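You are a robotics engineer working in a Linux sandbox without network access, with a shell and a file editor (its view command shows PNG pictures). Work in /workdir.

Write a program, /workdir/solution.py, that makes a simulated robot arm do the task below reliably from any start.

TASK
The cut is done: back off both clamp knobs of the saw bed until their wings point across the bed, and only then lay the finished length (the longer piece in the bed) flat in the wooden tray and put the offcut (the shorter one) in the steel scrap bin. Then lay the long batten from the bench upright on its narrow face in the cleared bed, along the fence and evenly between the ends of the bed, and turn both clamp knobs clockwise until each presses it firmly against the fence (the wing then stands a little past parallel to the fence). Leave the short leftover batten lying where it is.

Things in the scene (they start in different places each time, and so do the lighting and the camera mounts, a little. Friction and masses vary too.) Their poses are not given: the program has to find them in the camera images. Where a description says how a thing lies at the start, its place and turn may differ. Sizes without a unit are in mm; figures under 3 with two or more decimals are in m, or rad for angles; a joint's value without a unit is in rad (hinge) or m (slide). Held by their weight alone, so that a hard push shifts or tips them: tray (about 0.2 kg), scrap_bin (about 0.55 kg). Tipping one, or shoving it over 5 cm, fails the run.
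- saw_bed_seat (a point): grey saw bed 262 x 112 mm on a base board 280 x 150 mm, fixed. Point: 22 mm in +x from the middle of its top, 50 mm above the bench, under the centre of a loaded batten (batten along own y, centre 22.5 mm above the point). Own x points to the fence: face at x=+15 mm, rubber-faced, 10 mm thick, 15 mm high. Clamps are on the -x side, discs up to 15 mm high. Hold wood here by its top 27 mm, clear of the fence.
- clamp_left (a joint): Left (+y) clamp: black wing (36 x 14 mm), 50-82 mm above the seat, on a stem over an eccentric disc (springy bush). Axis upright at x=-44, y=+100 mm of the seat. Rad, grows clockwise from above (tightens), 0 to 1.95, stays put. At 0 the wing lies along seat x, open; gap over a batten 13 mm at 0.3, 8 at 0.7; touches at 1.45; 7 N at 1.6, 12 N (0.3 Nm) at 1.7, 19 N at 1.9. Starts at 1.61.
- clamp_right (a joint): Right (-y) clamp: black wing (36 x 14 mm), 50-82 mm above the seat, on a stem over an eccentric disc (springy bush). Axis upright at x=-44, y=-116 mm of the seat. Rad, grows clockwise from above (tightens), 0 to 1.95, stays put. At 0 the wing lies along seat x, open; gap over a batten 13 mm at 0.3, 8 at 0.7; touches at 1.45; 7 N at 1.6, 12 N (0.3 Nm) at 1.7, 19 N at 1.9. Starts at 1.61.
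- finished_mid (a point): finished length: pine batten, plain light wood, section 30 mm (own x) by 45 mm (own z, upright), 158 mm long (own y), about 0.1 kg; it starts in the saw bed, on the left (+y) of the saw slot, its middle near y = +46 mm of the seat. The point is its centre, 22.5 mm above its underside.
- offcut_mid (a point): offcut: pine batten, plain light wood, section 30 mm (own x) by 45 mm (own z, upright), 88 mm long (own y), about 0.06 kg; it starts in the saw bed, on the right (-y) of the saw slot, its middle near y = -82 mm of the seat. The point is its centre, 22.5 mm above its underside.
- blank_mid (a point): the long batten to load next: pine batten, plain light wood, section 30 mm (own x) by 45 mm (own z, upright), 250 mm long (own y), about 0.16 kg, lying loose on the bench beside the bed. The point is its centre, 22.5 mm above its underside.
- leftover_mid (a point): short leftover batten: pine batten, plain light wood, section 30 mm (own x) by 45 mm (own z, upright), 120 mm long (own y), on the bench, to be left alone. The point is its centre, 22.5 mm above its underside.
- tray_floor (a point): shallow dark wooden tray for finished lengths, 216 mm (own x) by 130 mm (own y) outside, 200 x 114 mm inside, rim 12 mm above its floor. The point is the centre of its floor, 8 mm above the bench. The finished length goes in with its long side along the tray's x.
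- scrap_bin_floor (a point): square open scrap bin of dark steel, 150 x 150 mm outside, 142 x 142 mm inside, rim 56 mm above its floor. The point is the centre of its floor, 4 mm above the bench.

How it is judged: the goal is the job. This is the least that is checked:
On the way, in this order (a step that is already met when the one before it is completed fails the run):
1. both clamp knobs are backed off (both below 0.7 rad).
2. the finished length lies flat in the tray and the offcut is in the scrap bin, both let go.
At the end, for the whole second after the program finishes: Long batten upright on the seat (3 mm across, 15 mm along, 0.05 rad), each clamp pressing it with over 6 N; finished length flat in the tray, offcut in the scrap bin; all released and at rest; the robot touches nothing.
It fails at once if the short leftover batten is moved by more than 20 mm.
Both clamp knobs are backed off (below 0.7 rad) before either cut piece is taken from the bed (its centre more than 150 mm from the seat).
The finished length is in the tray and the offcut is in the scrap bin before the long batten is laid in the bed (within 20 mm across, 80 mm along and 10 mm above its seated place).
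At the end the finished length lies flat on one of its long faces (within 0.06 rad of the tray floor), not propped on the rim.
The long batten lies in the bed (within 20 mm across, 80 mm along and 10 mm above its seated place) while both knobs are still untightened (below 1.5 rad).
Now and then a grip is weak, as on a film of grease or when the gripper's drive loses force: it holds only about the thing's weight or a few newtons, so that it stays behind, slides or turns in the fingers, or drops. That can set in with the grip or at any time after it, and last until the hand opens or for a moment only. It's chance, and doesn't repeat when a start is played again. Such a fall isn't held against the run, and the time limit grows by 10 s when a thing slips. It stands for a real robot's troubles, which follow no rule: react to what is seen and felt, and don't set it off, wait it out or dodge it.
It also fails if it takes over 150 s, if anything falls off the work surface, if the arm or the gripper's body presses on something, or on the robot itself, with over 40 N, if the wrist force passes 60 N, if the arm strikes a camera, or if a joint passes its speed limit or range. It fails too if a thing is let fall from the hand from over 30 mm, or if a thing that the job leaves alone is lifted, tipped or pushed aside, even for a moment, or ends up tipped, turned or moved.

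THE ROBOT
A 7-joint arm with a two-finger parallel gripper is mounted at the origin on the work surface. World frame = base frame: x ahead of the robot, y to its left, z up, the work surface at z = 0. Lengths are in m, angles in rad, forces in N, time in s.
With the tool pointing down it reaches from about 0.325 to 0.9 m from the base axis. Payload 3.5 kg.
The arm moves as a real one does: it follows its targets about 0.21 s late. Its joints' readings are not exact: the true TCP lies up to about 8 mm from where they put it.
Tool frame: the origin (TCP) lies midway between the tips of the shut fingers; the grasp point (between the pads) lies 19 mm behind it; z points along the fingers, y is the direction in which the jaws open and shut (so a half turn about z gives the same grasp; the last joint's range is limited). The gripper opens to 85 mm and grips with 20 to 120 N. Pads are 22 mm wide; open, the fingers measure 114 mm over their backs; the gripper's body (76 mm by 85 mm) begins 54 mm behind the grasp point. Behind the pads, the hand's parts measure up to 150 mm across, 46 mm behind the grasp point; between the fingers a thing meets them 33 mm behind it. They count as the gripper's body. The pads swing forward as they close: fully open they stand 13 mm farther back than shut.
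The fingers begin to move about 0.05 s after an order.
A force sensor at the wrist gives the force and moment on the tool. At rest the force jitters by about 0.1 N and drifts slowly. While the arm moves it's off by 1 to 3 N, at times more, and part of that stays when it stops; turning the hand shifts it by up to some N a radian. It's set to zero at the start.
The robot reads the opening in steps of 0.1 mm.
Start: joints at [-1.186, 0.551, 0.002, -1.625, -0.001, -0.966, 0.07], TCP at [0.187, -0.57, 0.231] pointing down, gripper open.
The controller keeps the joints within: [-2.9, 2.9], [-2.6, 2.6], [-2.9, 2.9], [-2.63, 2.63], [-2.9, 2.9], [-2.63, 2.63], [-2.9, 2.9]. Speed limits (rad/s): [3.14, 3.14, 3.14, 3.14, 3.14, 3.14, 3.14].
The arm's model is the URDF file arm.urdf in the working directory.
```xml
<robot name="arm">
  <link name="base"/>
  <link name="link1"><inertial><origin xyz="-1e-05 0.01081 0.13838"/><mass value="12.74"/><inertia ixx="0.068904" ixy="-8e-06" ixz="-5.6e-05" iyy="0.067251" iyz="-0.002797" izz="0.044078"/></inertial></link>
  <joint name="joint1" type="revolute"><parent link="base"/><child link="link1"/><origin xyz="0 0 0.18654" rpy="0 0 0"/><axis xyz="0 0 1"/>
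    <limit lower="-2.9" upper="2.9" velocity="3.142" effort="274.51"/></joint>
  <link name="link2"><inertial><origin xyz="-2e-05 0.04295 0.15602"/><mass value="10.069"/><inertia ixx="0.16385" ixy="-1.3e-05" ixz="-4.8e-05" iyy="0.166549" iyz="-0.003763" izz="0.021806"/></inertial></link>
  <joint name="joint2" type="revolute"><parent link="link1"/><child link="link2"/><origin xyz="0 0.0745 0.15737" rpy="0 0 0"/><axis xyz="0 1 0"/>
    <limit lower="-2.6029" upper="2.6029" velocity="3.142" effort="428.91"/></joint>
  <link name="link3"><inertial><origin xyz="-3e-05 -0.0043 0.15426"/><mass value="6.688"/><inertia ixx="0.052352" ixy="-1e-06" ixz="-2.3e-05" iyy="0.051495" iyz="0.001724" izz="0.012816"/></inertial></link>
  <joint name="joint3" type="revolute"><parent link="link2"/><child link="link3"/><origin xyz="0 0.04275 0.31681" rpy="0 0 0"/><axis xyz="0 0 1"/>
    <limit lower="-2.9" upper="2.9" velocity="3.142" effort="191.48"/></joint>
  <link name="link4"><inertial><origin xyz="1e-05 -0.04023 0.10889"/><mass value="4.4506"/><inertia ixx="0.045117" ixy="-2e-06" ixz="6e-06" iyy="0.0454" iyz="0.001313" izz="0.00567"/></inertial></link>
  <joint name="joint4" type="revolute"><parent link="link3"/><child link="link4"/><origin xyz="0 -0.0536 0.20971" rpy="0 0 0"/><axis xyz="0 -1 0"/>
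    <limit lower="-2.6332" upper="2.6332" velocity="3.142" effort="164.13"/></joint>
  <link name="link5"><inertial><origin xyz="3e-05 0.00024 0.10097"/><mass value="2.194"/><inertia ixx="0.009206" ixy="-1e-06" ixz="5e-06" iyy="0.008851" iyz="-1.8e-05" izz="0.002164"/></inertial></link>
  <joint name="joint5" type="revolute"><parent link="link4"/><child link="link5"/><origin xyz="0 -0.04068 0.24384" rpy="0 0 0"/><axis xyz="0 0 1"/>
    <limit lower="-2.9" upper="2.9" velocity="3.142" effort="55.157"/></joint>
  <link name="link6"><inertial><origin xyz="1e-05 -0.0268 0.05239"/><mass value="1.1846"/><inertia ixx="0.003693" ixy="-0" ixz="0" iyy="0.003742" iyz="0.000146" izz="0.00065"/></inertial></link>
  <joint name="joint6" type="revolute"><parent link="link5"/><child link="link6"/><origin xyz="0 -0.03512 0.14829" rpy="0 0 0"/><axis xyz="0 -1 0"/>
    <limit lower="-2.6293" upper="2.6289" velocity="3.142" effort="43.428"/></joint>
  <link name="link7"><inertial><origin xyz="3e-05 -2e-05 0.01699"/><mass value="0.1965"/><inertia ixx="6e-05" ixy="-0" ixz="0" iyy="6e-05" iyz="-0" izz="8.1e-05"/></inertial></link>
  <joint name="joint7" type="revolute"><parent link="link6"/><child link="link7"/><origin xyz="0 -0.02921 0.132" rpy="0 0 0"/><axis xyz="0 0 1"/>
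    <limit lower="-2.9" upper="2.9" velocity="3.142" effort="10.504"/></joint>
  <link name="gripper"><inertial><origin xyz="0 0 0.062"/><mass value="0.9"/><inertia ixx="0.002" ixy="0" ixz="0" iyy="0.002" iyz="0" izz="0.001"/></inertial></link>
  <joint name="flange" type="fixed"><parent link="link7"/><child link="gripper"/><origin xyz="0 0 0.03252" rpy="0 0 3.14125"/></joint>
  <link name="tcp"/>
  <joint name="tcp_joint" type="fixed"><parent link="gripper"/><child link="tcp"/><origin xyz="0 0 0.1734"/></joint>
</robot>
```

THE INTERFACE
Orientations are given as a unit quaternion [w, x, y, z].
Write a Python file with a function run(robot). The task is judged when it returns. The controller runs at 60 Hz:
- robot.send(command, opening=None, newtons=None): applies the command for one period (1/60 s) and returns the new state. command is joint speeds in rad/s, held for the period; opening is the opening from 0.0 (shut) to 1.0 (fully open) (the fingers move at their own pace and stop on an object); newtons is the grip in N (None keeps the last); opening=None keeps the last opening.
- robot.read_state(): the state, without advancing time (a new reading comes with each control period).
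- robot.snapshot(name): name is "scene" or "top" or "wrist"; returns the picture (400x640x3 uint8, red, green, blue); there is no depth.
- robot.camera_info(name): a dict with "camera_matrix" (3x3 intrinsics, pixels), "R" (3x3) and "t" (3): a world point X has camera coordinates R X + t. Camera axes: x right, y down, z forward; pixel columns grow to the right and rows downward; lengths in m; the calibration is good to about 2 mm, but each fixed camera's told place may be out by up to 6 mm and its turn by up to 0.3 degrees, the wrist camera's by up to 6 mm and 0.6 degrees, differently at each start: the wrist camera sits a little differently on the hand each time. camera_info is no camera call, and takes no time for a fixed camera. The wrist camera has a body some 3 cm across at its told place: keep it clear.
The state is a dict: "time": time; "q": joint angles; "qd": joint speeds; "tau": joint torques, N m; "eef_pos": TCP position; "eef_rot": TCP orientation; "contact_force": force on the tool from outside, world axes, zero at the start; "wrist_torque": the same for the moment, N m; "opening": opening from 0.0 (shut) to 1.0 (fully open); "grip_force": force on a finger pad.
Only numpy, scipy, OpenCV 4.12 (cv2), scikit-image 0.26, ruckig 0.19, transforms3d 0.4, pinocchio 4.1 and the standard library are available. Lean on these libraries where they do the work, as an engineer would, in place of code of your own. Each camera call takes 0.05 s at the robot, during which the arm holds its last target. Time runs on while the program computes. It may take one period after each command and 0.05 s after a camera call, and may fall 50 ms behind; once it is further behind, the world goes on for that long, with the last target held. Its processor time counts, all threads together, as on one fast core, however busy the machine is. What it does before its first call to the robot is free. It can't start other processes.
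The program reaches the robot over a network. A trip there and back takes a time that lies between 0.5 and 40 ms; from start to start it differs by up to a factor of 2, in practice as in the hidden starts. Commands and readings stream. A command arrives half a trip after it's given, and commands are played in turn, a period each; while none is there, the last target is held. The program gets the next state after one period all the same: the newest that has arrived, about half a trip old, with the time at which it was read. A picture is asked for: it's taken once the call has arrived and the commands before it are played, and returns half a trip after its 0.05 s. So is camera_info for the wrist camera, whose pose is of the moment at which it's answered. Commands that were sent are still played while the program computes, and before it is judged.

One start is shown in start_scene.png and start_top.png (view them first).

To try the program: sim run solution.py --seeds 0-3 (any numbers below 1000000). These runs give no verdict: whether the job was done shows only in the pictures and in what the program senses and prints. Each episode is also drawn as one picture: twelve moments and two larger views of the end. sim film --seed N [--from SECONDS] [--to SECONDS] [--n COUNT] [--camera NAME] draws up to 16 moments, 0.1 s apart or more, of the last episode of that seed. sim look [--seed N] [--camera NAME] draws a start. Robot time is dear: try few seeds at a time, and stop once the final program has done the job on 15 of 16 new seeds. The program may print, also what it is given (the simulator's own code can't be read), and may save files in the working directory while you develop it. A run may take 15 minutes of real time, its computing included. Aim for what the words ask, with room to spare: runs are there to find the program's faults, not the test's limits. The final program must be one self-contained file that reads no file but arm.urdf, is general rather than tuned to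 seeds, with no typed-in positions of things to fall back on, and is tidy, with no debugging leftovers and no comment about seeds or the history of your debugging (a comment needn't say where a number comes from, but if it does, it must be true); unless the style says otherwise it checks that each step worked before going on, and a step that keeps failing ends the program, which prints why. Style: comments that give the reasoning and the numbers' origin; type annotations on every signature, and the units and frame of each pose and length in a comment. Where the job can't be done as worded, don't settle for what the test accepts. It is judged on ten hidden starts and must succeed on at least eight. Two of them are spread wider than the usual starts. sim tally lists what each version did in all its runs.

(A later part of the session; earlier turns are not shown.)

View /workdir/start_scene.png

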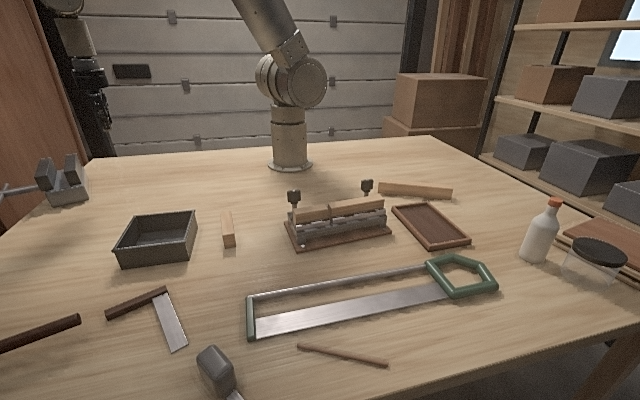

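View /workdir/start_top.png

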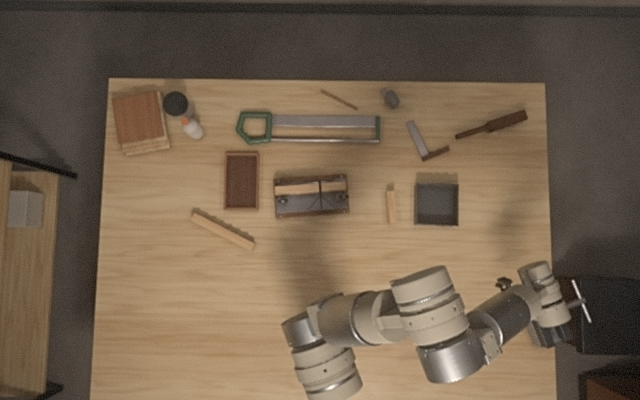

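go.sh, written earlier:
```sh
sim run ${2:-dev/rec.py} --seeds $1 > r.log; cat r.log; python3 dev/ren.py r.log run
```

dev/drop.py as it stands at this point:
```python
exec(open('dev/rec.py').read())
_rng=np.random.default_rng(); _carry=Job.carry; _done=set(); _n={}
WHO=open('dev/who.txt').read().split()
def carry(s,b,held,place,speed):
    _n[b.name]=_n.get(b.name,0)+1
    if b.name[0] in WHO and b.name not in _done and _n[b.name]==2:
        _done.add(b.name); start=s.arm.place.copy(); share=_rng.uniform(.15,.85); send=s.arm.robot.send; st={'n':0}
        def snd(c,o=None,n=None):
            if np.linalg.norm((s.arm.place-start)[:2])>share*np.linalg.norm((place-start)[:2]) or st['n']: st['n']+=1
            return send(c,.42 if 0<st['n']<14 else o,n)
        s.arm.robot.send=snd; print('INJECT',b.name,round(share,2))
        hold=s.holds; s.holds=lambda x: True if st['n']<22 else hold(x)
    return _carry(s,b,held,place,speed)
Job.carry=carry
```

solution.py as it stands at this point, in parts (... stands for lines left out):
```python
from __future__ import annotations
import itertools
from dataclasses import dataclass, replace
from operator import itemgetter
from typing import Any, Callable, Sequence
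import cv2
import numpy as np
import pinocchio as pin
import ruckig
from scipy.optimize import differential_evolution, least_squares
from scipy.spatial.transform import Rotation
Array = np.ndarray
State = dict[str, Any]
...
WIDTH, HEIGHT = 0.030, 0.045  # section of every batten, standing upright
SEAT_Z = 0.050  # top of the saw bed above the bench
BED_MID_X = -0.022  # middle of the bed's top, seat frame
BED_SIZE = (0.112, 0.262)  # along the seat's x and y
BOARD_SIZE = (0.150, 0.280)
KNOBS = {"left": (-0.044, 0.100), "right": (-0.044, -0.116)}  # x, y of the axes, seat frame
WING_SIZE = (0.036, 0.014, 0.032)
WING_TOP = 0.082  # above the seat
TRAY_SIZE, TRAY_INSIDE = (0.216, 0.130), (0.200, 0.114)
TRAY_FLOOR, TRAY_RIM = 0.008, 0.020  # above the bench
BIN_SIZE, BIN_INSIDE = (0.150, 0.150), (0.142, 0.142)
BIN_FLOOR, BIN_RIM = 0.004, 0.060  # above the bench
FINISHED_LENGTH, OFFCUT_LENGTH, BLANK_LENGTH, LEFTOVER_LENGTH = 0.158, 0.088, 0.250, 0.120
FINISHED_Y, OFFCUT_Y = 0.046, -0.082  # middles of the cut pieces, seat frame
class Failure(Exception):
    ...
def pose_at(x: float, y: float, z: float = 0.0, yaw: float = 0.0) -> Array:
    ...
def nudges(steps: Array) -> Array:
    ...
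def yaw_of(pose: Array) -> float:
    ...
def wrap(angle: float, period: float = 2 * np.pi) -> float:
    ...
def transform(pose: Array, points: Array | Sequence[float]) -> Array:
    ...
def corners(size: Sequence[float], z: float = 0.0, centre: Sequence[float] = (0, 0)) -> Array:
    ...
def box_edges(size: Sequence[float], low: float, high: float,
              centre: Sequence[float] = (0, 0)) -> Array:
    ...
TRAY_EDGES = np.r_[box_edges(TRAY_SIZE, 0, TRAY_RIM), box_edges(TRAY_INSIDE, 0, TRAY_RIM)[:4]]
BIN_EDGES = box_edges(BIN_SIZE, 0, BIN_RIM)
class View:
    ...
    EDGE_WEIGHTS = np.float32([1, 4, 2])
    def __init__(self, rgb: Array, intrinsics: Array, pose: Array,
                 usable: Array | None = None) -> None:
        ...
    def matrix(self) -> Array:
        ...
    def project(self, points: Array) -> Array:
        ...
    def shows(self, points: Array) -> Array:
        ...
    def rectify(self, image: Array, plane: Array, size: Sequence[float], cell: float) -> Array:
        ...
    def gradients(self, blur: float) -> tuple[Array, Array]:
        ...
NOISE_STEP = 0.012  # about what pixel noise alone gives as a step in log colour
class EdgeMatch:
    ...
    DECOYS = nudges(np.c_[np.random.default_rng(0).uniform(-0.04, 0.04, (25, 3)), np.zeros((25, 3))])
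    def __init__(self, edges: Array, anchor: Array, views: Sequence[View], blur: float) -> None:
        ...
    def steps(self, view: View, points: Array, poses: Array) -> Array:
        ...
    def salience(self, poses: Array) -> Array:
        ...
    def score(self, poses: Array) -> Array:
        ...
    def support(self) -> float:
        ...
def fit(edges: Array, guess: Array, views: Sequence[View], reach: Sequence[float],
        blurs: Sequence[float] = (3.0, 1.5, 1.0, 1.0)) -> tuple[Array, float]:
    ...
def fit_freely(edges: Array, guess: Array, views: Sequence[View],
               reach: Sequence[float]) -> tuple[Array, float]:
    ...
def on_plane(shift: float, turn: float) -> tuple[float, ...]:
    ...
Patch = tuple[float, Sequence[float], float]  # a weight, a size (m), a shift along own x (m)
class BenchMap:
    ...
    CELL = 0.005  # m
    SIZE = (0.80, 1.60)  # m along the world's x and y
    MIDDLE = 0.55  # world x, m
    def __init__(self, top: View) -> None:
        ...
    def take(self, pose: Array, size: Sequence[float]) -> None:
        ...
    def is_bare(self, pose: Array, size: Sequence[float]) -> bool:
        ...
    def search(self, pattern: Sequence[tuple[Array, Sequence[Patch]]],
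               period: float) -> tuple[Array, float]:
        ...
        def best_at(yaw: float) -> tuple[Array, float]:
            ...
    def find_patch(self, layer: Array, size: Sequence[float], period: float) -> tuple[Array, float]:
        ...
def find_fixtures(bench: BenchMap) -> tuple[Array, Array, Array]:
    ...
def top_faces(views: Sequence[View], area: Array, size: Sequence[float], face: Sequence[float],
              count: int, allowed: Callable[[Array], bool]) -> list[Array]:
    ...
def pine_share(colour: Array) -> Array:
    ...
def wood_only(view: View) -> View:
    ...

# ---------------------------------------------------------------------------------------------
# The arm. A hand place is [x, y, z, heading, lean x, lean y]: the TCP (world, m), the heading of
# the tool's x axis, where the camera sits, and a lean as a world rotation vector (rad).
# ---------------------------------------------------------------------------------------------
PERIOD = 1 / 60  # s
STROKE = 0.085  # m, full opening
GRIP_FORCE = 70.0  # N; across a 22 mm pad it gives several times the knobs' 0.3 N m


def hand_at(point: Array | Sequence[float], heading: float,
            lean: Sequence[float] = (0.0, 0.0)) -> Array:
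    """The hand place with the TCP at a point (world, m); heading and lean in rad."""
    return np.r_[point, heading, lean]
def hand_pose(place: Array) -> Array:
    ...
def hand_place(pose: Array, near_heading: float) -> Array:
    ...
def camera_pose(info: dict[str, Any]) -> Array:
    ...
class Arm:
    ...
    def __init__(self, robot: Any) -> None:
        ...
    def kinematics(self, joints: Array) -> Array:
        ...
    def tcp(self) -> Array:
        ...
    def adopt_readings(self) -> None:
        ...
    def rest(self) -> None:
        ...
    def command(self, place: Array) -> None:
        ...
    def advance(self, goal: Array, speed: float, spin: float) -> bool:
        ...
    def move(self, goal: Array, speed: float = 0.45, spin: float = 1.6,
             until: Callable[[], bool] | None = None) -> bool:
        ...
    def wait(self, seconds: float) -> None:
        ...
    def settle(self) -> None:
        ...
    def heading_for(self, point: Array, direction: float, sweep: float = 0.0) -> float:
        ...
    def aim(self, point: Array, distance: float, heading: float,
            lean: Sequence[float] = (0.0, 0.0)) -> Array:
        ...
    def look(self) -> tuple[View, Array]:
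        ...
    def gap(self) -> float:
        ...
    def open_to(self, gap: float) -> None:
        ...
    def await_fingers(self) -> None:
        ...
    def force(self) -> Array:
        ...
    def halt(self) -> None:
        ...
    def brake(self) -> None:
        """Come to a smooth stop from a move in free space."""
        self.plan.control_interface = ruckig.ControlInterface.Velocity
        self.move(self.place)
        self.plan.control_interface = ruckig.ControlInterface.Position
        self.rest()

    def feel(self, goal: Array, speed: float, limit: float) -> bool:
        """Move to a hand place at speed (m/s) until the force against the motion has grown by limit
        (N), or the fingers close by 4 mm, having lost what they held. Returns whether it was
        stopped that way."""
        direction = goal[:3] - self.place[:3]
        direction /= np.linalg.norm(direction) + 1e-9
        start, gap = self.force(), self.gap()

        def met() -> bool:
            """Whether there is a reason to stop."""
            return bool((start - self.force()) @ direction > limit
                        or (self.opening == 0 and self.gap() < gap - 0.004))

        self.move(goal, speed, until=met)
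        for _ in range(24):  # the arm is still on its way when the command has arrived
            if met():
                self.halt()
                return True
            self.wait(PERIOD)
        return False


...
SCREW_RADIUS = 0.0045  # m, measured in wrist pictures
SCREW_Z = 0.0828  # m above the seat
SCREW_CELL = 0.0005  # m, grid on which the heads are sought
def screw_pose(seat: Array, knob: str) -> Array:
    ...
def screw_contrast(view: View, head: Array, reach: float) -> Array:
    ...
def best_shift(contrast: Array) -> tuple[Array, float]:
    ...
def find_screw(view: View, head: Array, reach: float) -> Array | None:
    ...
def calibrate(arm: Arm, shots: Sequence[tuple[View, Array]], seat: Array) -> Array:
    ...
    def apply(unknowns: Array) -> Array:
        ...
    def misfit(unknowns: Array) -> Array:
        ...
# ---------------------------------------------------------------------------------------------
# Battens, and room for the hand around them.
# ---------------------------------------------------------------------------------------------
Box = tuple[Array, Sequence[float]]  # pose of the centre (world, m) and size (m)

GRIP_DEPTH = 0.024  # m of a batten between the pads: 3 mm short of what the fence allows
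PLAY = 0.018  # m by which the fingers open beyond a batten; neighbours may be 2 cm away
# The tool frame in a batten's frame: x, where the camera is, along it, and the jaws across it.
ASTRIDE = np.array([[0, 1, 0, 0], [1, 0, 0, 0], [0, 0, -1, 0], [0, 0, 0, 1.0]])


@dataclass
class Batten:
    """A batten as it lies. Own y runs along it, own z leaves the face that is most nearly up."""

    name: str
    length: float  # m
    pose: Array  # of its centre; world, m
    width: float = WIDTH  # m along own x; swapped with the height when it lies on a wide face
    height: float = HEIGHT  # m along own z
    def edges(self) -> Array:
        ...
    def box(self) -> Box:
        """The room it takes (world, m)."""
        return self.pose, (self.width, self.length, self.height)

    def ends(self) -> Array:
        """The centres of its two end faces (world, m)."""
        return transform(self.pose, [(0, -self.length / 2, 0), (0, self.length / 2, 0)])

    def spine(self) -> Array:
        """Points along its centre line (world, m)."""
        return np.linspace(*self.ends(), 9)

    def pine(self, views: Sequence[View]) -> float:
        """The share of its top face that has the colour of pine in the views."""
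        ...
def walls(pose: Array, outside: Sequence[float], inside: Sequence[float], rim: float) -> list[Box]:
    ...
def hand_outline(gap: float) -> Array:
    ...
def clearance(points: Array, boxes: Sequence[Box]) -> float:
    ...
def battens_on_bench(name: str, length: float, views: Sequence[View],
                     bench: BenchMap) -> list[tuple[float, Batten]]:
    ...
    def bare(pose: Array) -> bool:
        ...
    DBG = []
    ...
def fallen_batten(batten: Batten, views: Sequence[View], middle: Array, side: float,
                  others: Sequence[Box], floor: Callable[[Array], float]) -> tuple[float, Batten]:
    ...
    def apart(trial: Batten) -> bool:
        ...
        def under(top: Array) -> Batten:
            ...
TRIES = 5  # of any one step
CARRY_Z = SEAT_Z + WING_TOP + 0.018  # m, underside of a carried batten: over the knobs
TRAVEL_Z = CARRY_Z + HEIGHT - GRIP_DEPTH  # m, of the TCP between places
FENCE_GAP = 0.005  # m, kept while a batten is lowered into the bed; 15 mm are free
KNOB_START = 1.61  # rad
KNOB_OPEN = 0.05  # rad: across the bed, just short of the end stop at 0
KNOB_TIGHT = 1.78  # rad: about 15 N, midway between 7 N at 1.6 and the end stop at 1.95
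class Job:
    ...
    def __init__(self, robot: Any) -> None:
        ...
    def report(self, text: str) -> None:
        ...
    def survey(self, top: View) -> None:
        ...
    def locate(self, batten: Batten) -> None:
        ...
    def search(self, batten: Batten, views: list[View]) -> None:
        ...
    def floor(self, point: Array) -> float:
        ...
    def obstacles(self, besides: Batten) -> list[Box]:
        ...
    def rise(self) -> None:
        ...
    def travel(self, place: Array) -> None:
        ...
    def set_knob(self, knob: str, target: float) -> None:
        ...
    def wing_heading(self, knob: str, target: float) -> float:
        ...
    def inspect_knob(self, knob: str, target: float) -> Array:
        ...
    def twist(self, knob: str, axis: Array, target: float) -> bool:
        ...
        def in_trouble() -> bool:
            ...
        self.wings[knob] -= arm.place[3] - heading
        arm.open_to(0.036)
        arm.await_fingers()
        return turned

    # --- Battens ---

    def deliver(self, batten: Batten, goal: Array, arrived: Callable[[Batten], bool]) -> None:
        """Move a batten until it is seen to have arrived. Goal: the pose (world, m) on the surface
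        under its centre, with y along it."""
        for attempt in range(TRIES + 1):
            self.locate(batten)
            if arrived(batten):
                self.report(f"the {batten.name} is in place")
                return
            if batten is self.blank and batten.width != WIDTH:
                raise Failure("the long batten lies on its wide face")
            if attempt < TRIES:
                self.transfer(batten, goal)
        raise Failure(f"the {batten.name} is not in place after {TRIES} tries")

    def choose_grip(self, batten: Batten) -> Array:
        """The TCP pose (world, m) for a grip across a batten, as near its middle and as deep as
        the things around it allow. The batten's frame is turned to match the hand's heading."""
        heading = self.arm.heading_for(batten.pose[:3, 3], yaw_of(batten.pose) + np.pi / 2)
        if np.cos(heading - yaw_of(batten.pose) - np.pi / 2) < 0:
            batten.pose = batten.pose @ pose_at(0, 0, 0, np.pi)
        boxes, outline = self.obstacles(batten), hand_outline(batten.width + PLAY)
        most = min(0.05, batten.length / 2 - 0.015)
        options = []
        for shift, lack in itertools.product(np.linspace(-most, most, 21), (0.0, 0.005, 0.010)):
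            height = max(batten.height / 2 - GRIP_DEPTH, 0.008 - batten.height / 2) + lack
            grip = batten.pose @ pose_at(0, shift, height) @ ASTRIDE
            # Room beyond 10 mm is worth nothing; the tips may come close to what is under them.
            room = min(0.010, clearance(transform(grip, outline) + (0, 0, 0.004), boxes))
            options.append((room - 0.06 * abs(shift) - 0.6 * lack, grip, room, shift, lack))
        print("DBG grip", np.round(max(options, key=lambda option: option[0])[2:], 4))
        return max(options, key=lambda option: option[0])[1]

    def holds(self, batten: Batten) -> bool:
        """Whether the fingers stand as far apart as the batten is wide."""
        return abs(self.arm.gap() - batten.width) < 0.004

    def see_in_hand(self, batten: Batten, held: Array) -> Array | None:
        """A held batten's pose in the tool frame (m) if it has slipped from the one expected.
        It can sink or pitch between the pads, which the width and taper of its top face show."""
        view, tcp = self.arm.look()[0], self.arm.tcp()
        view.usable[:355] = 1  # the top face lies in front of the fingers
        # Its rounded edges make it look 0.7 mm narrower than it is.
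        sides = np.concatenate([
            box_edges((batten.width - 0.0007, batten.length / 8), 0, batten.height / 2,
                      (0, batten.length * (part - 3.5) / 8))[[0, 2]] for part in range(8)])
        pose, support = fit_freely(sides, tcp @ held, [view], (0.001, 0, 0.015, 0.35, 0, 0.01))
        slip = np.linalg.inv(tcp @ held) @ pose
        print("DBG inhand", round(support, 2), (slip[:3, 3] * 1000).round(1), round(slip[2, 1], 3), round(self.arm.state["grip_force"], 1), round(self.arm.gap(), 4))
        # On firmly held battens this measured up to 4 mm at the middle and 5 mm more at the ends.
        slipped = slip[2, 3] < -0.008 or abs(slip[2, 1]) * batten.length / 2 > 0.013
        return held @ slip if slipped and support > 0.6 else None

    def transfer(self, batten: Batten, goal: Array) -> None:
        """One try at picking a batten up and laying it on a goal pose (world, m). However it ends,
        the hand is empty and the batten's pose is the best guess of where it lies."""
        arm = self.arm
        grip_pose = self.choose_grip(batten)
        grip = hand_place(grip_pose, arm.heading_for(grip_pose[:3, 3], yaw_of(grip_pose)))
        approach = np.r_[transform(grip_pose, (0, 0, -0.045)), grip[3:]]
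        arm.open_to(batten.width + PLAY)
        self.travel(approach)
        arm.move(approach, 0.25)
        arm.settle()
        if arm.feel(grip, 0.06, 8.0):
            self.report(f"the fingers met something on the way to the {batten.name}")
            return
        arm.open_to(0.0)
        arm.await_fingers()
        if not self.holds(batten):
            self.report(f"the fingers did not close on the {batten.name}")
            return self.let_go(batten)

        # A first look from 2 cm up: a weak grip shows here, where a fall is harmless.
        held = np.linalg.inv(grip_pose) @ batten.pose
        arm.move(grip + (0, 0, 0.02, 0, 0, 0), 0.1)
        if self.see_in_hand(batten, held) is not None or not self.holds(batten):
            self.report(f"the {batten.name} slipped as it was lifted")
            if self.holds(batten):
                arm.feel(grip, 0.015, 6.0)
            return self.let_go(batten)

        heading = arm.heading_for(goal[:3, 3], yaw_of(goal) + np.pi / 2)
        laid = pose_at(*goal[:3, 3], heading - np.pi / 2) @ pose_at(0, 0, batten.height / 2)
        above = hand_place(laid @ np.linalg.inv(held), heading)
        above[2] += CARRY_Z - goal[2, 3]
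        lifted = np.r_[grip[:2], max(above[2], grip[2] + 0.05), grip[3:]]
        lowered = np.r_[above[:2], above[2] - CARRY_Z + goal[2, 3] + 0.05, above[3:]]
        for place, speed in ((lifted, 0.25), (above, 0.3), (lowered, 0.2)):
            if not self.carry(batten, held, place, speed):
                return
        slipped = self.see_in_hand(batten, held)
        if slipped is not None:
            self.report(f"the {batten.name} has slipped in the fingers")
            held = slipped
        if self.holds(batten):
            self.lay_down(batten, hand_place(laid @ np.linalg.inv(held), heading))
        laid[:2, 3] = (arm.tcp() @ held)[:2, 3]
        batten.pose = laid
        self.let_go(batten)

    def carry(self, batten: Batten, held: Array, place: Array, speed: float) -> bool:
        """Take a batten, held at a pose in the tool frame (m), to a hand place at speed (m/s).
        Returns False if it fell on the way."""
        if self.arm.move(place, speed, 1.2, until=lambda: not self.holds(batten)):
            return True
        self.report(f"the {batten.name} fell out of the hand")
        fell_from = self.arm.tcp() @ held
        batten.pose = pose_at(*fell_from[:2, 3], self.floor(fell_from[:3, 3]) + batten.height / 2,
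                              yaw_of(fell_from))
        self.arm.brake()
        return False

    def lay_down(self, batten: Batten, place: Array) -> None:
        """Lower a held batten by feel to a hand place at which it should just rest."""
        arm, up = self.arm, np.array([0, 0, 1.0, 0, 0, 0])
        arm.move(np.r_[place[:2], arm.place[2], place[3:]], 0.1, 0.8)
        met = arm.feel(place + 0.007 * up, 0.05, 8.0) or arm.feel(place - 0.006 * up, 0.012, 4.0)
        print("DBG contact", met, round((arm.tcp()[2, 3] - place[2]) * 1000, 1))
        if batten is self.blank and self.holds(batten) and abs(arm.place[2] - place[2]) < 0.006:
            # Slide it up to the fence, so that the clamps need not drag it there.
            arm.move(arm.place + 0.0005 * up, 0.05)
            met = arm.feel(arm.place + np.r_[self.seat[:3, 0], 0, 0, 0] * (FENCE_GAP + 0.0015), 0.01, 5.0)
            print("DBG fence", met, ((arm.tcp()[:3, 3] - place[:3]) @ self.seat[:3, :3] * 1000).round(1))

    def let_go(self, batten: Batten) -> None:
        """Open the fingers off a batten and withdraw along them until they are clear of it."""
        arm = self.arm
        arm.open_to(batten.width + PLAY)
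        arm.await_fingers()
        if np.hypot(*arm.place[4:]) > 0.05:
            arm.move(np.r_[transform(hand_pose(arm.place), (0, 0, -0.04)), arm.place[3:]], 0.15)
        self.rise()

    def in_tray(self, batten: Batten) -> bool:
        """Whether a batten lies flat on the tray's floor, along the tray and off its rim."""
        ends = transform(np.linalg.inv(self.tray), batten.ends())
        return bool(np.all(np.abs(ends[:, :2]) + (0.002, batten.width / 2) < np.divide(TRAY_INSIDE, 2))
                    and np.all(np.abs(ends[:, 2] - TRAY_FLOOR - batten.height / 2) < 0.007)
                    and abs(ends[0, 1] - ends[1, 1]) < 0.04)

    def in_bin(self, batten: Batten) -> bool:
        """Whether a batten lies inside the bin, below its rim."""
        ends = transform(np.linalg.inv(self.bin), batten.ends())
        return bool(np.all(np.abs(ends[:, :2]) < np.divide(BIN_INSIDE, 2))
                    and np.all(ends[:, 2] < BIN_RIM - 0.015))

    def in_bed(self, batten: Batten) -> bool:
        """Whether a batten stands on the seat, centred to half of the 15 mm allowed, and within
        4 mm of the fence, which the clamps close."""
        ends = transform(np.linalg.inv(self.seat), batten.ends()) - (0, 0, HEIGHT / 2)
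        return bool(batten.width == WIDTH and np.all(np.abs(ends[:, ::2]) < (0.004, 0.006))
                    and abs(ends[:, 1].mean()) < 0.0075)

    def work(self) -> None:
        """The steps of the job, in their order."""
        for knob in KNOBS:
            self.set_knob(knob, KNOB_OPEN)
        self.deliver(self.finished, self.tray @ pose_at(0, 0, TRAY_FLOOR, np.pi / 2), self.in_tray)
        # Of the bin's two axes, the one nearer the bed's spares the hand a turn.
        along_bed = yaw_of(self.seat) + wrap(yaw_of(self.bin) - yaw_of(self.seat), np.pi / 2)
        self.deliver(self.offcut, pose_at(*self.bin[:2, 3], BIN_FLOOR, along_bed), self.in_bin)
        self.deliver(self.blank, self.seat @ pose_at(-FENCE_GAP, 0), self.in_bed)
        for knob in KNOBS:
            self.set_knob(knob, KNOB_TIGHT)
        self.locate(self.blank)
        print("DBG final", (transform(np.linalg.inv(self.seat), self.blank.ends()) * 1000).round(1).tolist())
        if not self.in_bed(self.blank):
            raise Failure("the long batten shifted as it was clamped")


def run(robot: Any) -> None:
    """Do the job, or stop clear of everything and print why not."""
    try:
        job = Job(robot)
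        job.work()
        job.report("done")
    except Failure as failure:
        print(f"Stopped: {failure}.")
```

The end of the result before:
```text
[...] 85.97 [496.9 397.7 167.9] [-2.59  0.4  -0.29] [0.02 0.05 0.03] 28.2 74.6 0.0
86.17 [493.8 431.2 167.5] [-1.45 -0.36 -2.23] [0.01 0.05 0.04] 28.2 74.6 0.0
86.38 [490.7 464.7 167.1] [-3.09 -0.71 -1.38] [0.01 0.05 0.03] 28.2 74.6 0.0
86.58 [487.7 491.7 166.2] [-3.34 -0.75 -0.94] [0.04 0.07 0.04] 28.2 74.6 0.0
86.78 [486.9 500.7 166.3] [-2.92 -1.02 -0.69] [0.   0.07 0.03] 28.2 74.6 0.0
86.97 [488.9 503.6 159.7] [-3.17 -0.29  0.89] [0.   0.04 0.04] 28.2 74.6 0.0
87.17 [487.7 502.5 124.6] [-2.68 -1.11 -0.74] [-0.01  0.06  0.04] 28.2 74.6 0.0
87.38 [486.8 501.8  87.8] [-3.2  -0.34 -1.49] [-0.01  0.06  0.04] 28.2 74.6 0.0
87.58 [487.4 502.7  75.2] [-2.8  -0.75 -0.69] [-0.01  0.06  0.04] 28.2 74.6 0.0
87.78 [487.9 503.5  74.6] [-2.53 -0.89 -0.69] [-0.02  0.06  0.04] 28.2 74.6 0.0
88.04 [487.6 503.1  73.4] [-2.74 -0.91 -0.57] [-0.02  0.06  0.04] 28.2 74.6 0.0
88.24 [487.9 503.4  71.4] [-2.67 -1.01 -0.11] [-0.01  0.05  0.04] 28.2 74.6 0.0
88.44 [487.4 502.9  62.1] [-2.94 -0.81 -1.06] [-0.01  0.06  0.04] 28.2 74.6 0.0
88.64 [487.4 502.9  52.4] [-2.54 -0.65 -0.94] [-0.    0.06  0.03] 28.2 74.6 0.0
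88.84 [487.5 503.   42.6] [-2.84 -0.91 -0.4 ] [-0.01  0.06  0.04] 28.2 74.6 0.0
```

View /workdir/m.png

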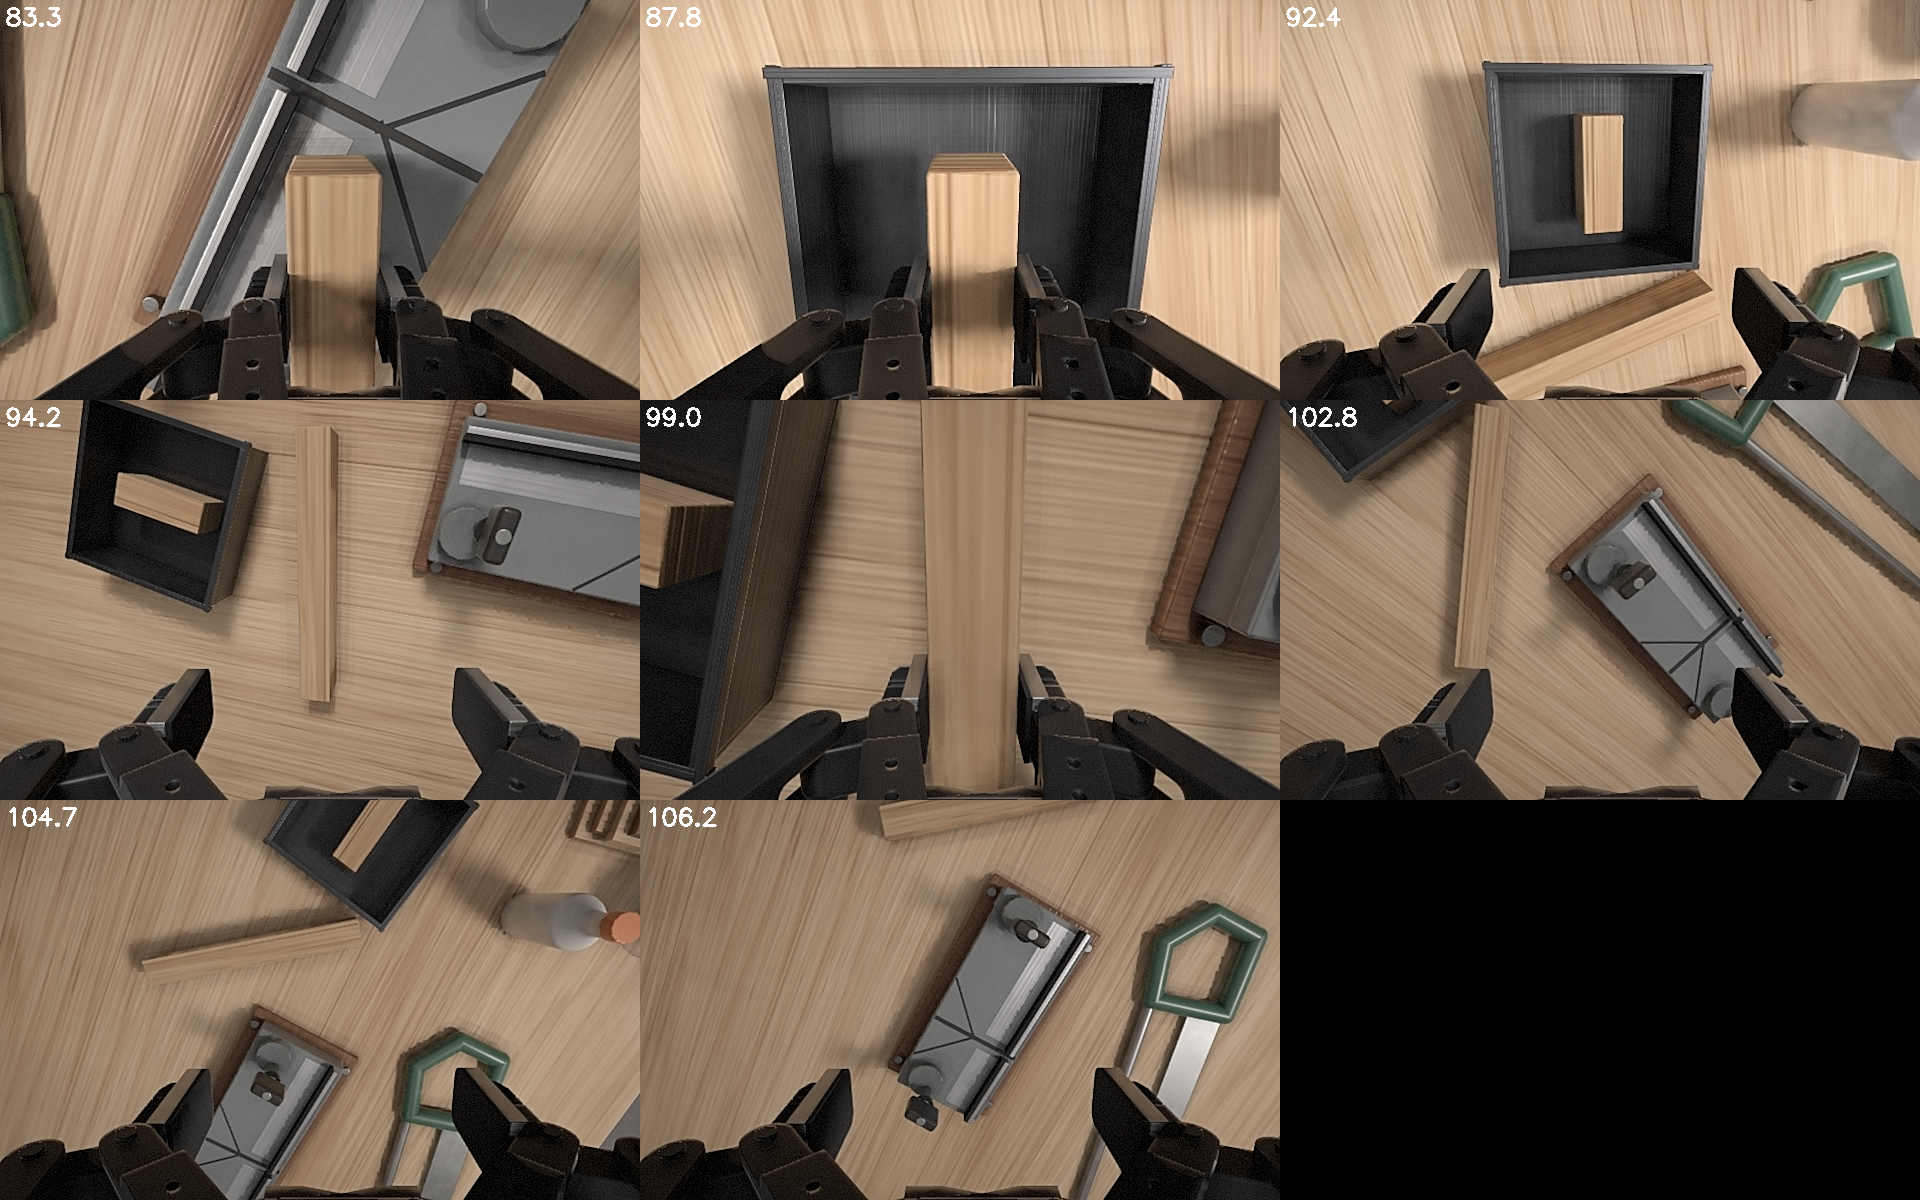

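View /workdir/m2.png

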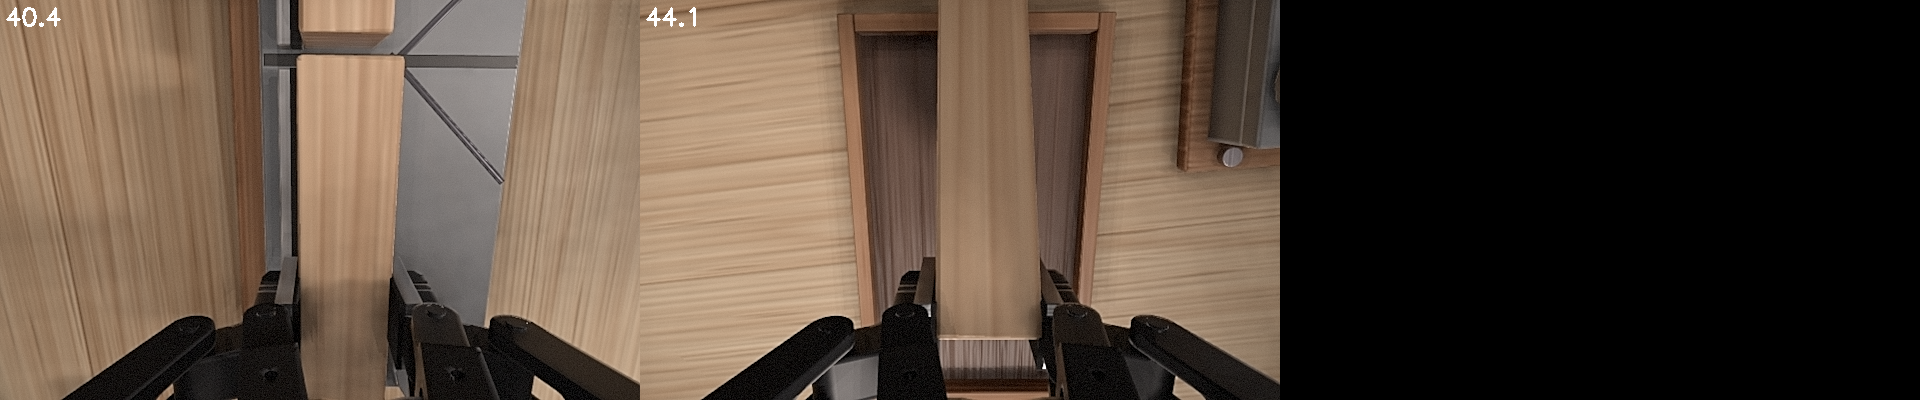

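```bash
cd /workdir; python3 - <<'E'
exec(open('dev/ed.py').read())
sub('''    def feel(self, goal: Array, speed: float, limit: float) -> bool:
        """Move to a hand place at speed (m/s) until the force against the motion has grown by limit
        (N), or the fingers close by 4 mm, having lost what they held. Returns whether it was
        stopped that way."""
''','''    def feel(self, goal: Array, speed: float, limit: float, zero: Array | None = None) -> bool:
        """Move to a hand place at speed (m/s) until the force against the motion is limit (N) over
        zero (world, N; the present force if not given), or the fingers close by 4 mm, having lost
        what they held. Returns whether it was stopped that way."""
''')
sub("start, gap = self.force(), self.gap()","start, gap = self.force() if zero is None else zero, self.gap()")
sub('''    def spine(self)''','''    def lowest(self) -> Array:
        """Its lowest corner (world, m)."""
        points = transform(self.pose, self.edges()[:, 0])
        return points[points[:, 2].argmin()]

    def spine(self)''')
rep("    def deliver(","    def in_tray",'''    def deliver(self, batten: Batten, goal: Array, arrived: Callable[[Batten], bool]) -> None:
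        """Move a batten until it is seen to have arrived. Goal: the pose (world, m) on the surface
        under its centre, with y along it. However a try ends, the hand is empty and the batten's
        pose is the best guess of where it lies."""
        self.locate(batten)
        for _ in range(TRIES):
            if arrived(batten):
                break
            if batten is self.blank and batten.width != WIDTH:
                self.stand_up(batten)
            else:
                self.transfer(batten, goal)
            self.locate(batten)
        if not arrived(batten):
            raise Failure(f"the {batten.name} is not in place after {TRIES} tries")
        self.report(f"the {batten.name} is seen in place")

    def choose_grip(self, batten: Batten, depth: float) -> Array:
        """The upright hand place for a grip across a batten, as near its middle and as near a depth
        (m) below its top as the things around it allow. The batten's frame is turned to match."""
        heading = self.arm.heading_for(batten.pose[:3, 3], yaw_of(batten.pose) + np.pi / 2)
        if np.cos(heading - yaw_of(batten.pose) - np.pi / 2) < 0:
            batten.pose = batten.pose @ pose_at(0, 0, 0, np.pi)
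        boxes, outline = self.obstacles(batten), hand_outline(batten.width + PLAY)
        depth, most = min(depth, batten.height - 0.008), min(0.05, batten.length / 2 - 0.015)
        options = []
        for shift, lack in itertools.product(np.linspace(-most, most, 21), (0.0, 0.2, 0.4)):
            spot = transform(batten.pose, (0, shift, batten.height / 2 - depth * (1 - lack)))
            # Room beyond 10 mm is worth nothing, and the tips need 4 mm less under them. A millimetre
            # of room outweighs 17 mm off centre.
            hand = transform(hand_pose(hand_at(spot + (0, 0, 0.004), heading)), outline)
            worth = min(0.010, clearance(hand, boxes)) - 0.06 * abs(shift) - 0.6 * depth * lack
            options.append((worth, hand_at(spot, heading), shift, lack))
        print("DBG grip", np.round([max(options, key=itemgetter(0))[i] for i in (0, 2, 3)], 4))
        return max(options, key=itemgetter(0))[1]

    def holds(self, batten: Batten) -> bool:
        """Whether the fingers stand as far apart as the batten is wide."""
        return abs(self.arm.gap() - batten.width) < 0.005

    def sits_right(self, batten: Batten, held: Array) -> bool:
        """Whether a batten still has its pose in the tool frame (m). It can sink or pitch between
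        the pads, which the width and taper of its top face show."""
        view, pose = self.arm.look()[0], self.arm.tcp() @ held
        view.usable[:355] = 1  # the top face lies in front of the fingers
        # The camera sees from 15 mm behind the grip to 75 mm ahead of it. Rounded edges make the
        # face look 0.7 mm narrower than it is.
        gripped = np.linalg.inv(held)[1, 3]
        cuts = np.linspace(gripped - 0.015, min(gripped + 0.075, batten.length / 2 - 0.003), 5)
        sides = np.concatenate([box_edges((batten.width - 0.0007, end - start), 0, batten.height / 2,
                                          (0, (start + end) / 2))[[0, 2]]
                                for start, end in itertools.pairwise(cuts)])
        seen, support = fit_freely(sides, pose, [view], (0.001, 0, 0.015, 0.35, 0, 0.01))
        slip = np.linalg.inv(pose) @ seen
        print("DBG inhand", round(support, 2), (slip[:3, 3] * 1000).round(1), round(slip[2, 1], 3), round(self.arm.state["grip_force"], 1), round(self.arm.gap(), 4))
        # Firmly held battens measured as much as 6 mm at the middle and 8 mm more at the ends.
        return self.holds(batten) and (support < 0.5 or bool(
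            slip[2, 3] > -0.008 and abs(slip[2, 1]) * batten.length / 2 < 0.013))

    def pick(self, batten: Batten, depth: float) -> Array | None:
        """Grip a batten a depth (m) below its top and lift it over everything. Returns its pose in
        the tool frame (m), or None if it is not in the hand."""
        arm, grip = self.arm, self.choose_grip(batten, depth)
        arm.open_to(batten.width + PLAY)
        self.travel(grip)
        arm.move(grip + (depth + 0.02) * UP, 0.25)
        arm.settle()
        if arm.feel(grip, 0.06, 8.0):
            self.report(f"the fingers met something on the way to the {batten.name}")
            return None
        arm.open_to(0.0)
        arm.await_fingers()
        held = np.linalg.inv(hand_pose(grip)) @ batten.pose
        # A first check from 2 cm up, where a fall is harmless. A propped batten shifts as the pads
        # close on it, so its picture says nothing.
        if self.holds(batten):
            arm.move(grip + 0.02 * UP, 0.1)
            propped = batten.pose[2, 2] < np.cos(0.1)
            if (propped or self.sits_right(batten, held)) and arm.state["grip_force"] > GRIP_FORCE / 2:
                lifted = grip + max(0.05, CARRY_Z - batten.lowest()[2]) * UP
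                return held if self.carry(batten, held, lifted, 0.25) else None
        self.report(f"the grip on the {batten.name} did not hold")
        if self.holds(batten):
            arm.feel(grip, 0.02, 6.0)
        self.let_go(batten.width + PLAY)
        return None

    def carry(self, batten: Batten, held: Array, place: Array, speed: float) -> bool:
        """Take a batten, held at a pose in the tool frame (m), to a hand place at speed (m/s).
        Returns False if it fell on the way."""
        if self.arm.move(place, speed, 1.2, until=lambda: not self.holds(batten)):
            return True
        self.report(f"the {batten.name} fell out of the hand")
        fell_from = self.arm.tcp() @ held
        batten.pose = pose_at(*fell_from[:2, 3], self.floor(fell_from[:3, 3]) + batten.height / 2,
                              yaw_of(fell_from))
        self.arm.brake()
        return False

    def transfer(self, batten: Batten, goal: Array) -> None:
        """One try at picking a batten up and laying it on a goal pose (world, m)."""
        arm, held = self.arm, self.pick(batten, GRIP_DEPTH)
        if held is None:
            return
        heading = arm.heading_for(goal[:3, 3], yaw_of(goal) + np.pi / 2)
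        laid = pose_at(*goal[:3, 3], heading - np.pi / 2) @ pose_at(0, 0, batten.height / 2)
        rest = hand_at((laid @ np.linalg.inv(held))[:3, 3], heading)
        above = np.r_[rest[:2], arm.place[2], rest[3:]]
        if not self.carry(batten, held, above, 0.3):
            return
        # A batten that hangs askew could touch down anywhere, so it goes all the way by feel.
        if self.sits_right(batten, held) and -held[2, 2] > np.cos(0.1):
            if not self.carry(batten, held, rest + 0.04 * UP, 0.2):
                return
            arm.settle()
        else:
            self.report(f"the {batten.name} is not square in the fingers")
        self.lay_down(batten, rest)
        laid[:2, 3] = (arm.tcp() @ held)[:2, 3]
        batten.pose = laid
        self.let_go(batten.width + PLAY)

    def lay_down(self, batten: Batten, rest: Array) -> None:
        """Lower a held batten by feel to the hand place at which it should just rest."""
        arm, free = self.arm, self.arm.force()
        if self.holds(batten) and not arm.feel(rest + 0.007 * UP, 0.05, 8.0) and self.holds(batten):
            arm.feel(rest - 0.006 * UP, 0.012, 4.0)
        print("DBG contact", round((arm.tcp()[2, 3] - rest[2]) * 1000, 1))
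        if self.holds(batten) and arm.place[2] > rest[2] + 0.004:
            # It met the surface early. If that was with one end, the lightest grip lets it swivel
            # flat as the hand goes on, so that it does not fall when let go.
            arm.newtons = 20.0
            arm.wait(0.3)
            arm.feel(rest - 0.004 * UP, 0.025, 10.0, free)
            print("DBG pressed", round((arm.tcp()[2, 3] - rest[2]) * 1000, 1))
        if self.holds(batten) and batten is self.blank:
            # Slide it up to the fence, so that the clamps need not drag it there.
            arm.move(arm.place + 0.0005 * UP, 0.05)
            arm.feel(arm.place + np.r_[self.seat[:3, 0], 0, 0, 0] * (FENCE_GAP + 0.0015), 0.01, 5.0)

    def stand_up(self, batten: Batten) -> None:
        """One try at turning a batten that fell on a wide face back onto a narrow one: tilt it past
        its balance, stand it on its edge on a bare part of the bench, and let it settle."""
        self.report(f"the {batten.name} lies on a wide face and must be stood up")
        # It balances at atan(45 / 30) = 0.98 rad. Much past that the hand would reach the bench, and
        # it is held by only 9 mm to keep the lower finger off it too.
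        arm, tilt, held = self.arm, 1.12, self.pick(batten, 0.009)
        if held is None:
            return
        # It is laid pointing at the base, off to the side, with the hand leaning away from the work:
        # sideways leans keep the wrist far from its singularity.
        side = np.copysign(1, arm.place[1])
        spots = [pose_at(0, 0, 0, side * bearing) @ pose_at(0.5, 0) for bearing in (0.9, 1.1, 1.3)]
        things = self.obstacles(batten)[1:]
        spot = max(spots, key=lambda pose: min(0.1, clearance(
            transform(pose, corners((batten.length, 0.3), 0.03, (0, 0.1 * side))), things)))
        upright = hand_at((*spot[:2, 3], arm.place[2]), yaw_of(spot))
        tilted = hand_at((*spot[:2, 3], 0.07), yaw_of(spot), -side * tilt * spot[:2, 0])
        if not (self.carry(batten, held, upright, 0.3) and self.carry(batten, held, tilted, 0.2)):
            return
        arm.settle()
        edge = replace(batten, pose=hand_pose(tilted) @ held).lowest()
        rest = tilted - edge[2] * UP
        if not arm.feel(rest + 0.007 * UP, 0.05, 8.0):
            arm.feel(rest - 0.006 * UP, 0.012, 3.0)
        print("DBG edge", round((arm.tcp()[2, 3] - rest[2]) * 1000, 1))
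        self.let_go(batten.width + 0.004)
        centre = transform(np.linalg.inv(spot), [(hand_pose(tilted) @ held)[:3, 3], edge])
        batten.pose = spot @ pose_at(centre[0, 0], centre[1, 1] + side * WIDTH / 2, HEIGHT / 2, np.pi / 2)
        batten.width, batten.height = WIDTH, HEIGHT

    def let_go(self, gap: float) -> None:
        """Open the fingers to a gap (m) and withdraw, along them first if the hand leans."""
        arm = self.arm
        arm.open_to(gap)
        arm.await_fingers()
        arm.newtons = GRIP_FORCE
        if np.hypot(*arm.place[4:]) > 0.1:
            arm.move(np.r_[transform(hand_pose(arm.place), (0, 0, -0.04)), arm.place[3:]], 0.05)
        self.rise()

''')
rep("# The tool frame in a batten's frame","\n\n@dataclass","")
sub("GRIP_FORCE = 70.0","UP = np.array([0, 0, 1.0, 0, 0, 0])  # a rise of 1 m, as a change of hand place\nGRIP_FORCE = 70.0")
save()
E
cat > dev/tip.py <<'E'
exec(open('dev/rec.py').read())
def work(s):
    # lay the long batten on its wide face, then see whether the program stands it up again
    for knob in KNOBS: s.wings[knob]=1.61
    b=s.blank; arm=s.arm; s.locate(b); held=s.pick(b,.018); side=np.copysign(1,arm.place[1])
    spot=pose_at(0,0,0,side*1.2)@pose_at(.5,0)
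    s.carry(b,held,hand_at((*spot[:2,3],arm.place[2]),yaw_of(spot)),.3)
    t=hand_at((*spot[:2,3],.07),yaw_of(spot),-side*.85*spot[:2,0]); s.carry(b,held,t,.2); arm.settle()
    arm.feel(t-.06*UP,.03,4.); s.let_go(.036); b.pose=spot@pose_at(0,0,.0225,np.pi/2)
    s.locate(b); print('STATE',b.width,b.pose[:3,3]); s.stand_up(b); s.locate(b); print('STATE',b.width,b.pose[:3,3]); 
    s.arm.move(s.pick(b,.024) is None and s.arm.place or s.arm.place)
Job.work=work
E
time bash dev/go.sh 8-9 dev/tip.py
```

```text
seed 8: stopped at 0.00 s: the program stopped with an error, or used up its computing time (0.0 s)
  peaks (forces smoothed over 0.04 s; joint_speed as a share of its limit): {'wrist_N': 0.0, 'joint_speed': 0.0}
  printed:
    Traceback (most recent call last):
      File "/workdir/dev/tip.py", line 1, in <module>
        exec(open('dev/rec.py').read())
        ~~~~^^^^^^^^^^^^^^^^^^^^^^^^^^^
      File "<string>", line 3, in <module>
      File "<string>", line 19, in <module>
      File "<string>", line 18, in _hook
      File "<string>", line 9, in wrapm
    AttributeError: type object 'Job' has no attribute 'see_in_hand'
seed 9: stopped at 0.00 s: the program stopped with an error, or used up its computing time (0.0 s)
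  peaks (forces smoothed over 0.04 s; joint_speed as a share of its limit): {'wrist_N': 0.0, 'joint_speed': 0.0}
  printed:
    Traceback (most recent call last):
      File "/workdir/dev/tip.py", line 1, in <module>
        exec(open('dev/rec.py').read())
        ~~~~^^^^^^^^^^^^^^^^^^^^^^^^^^^
      File "<string>", line 3, in <module>
      File "<string>", line 19, in <module>
      File "<string>", line 18, in _hook
      File "<string>", line 9, in wrapm
    AttributeError: type object 'Job' has no attribute 'see_in_hand'
2 run

real	0m1.164s
user	0m0.044s
sys	0m0.011s
```

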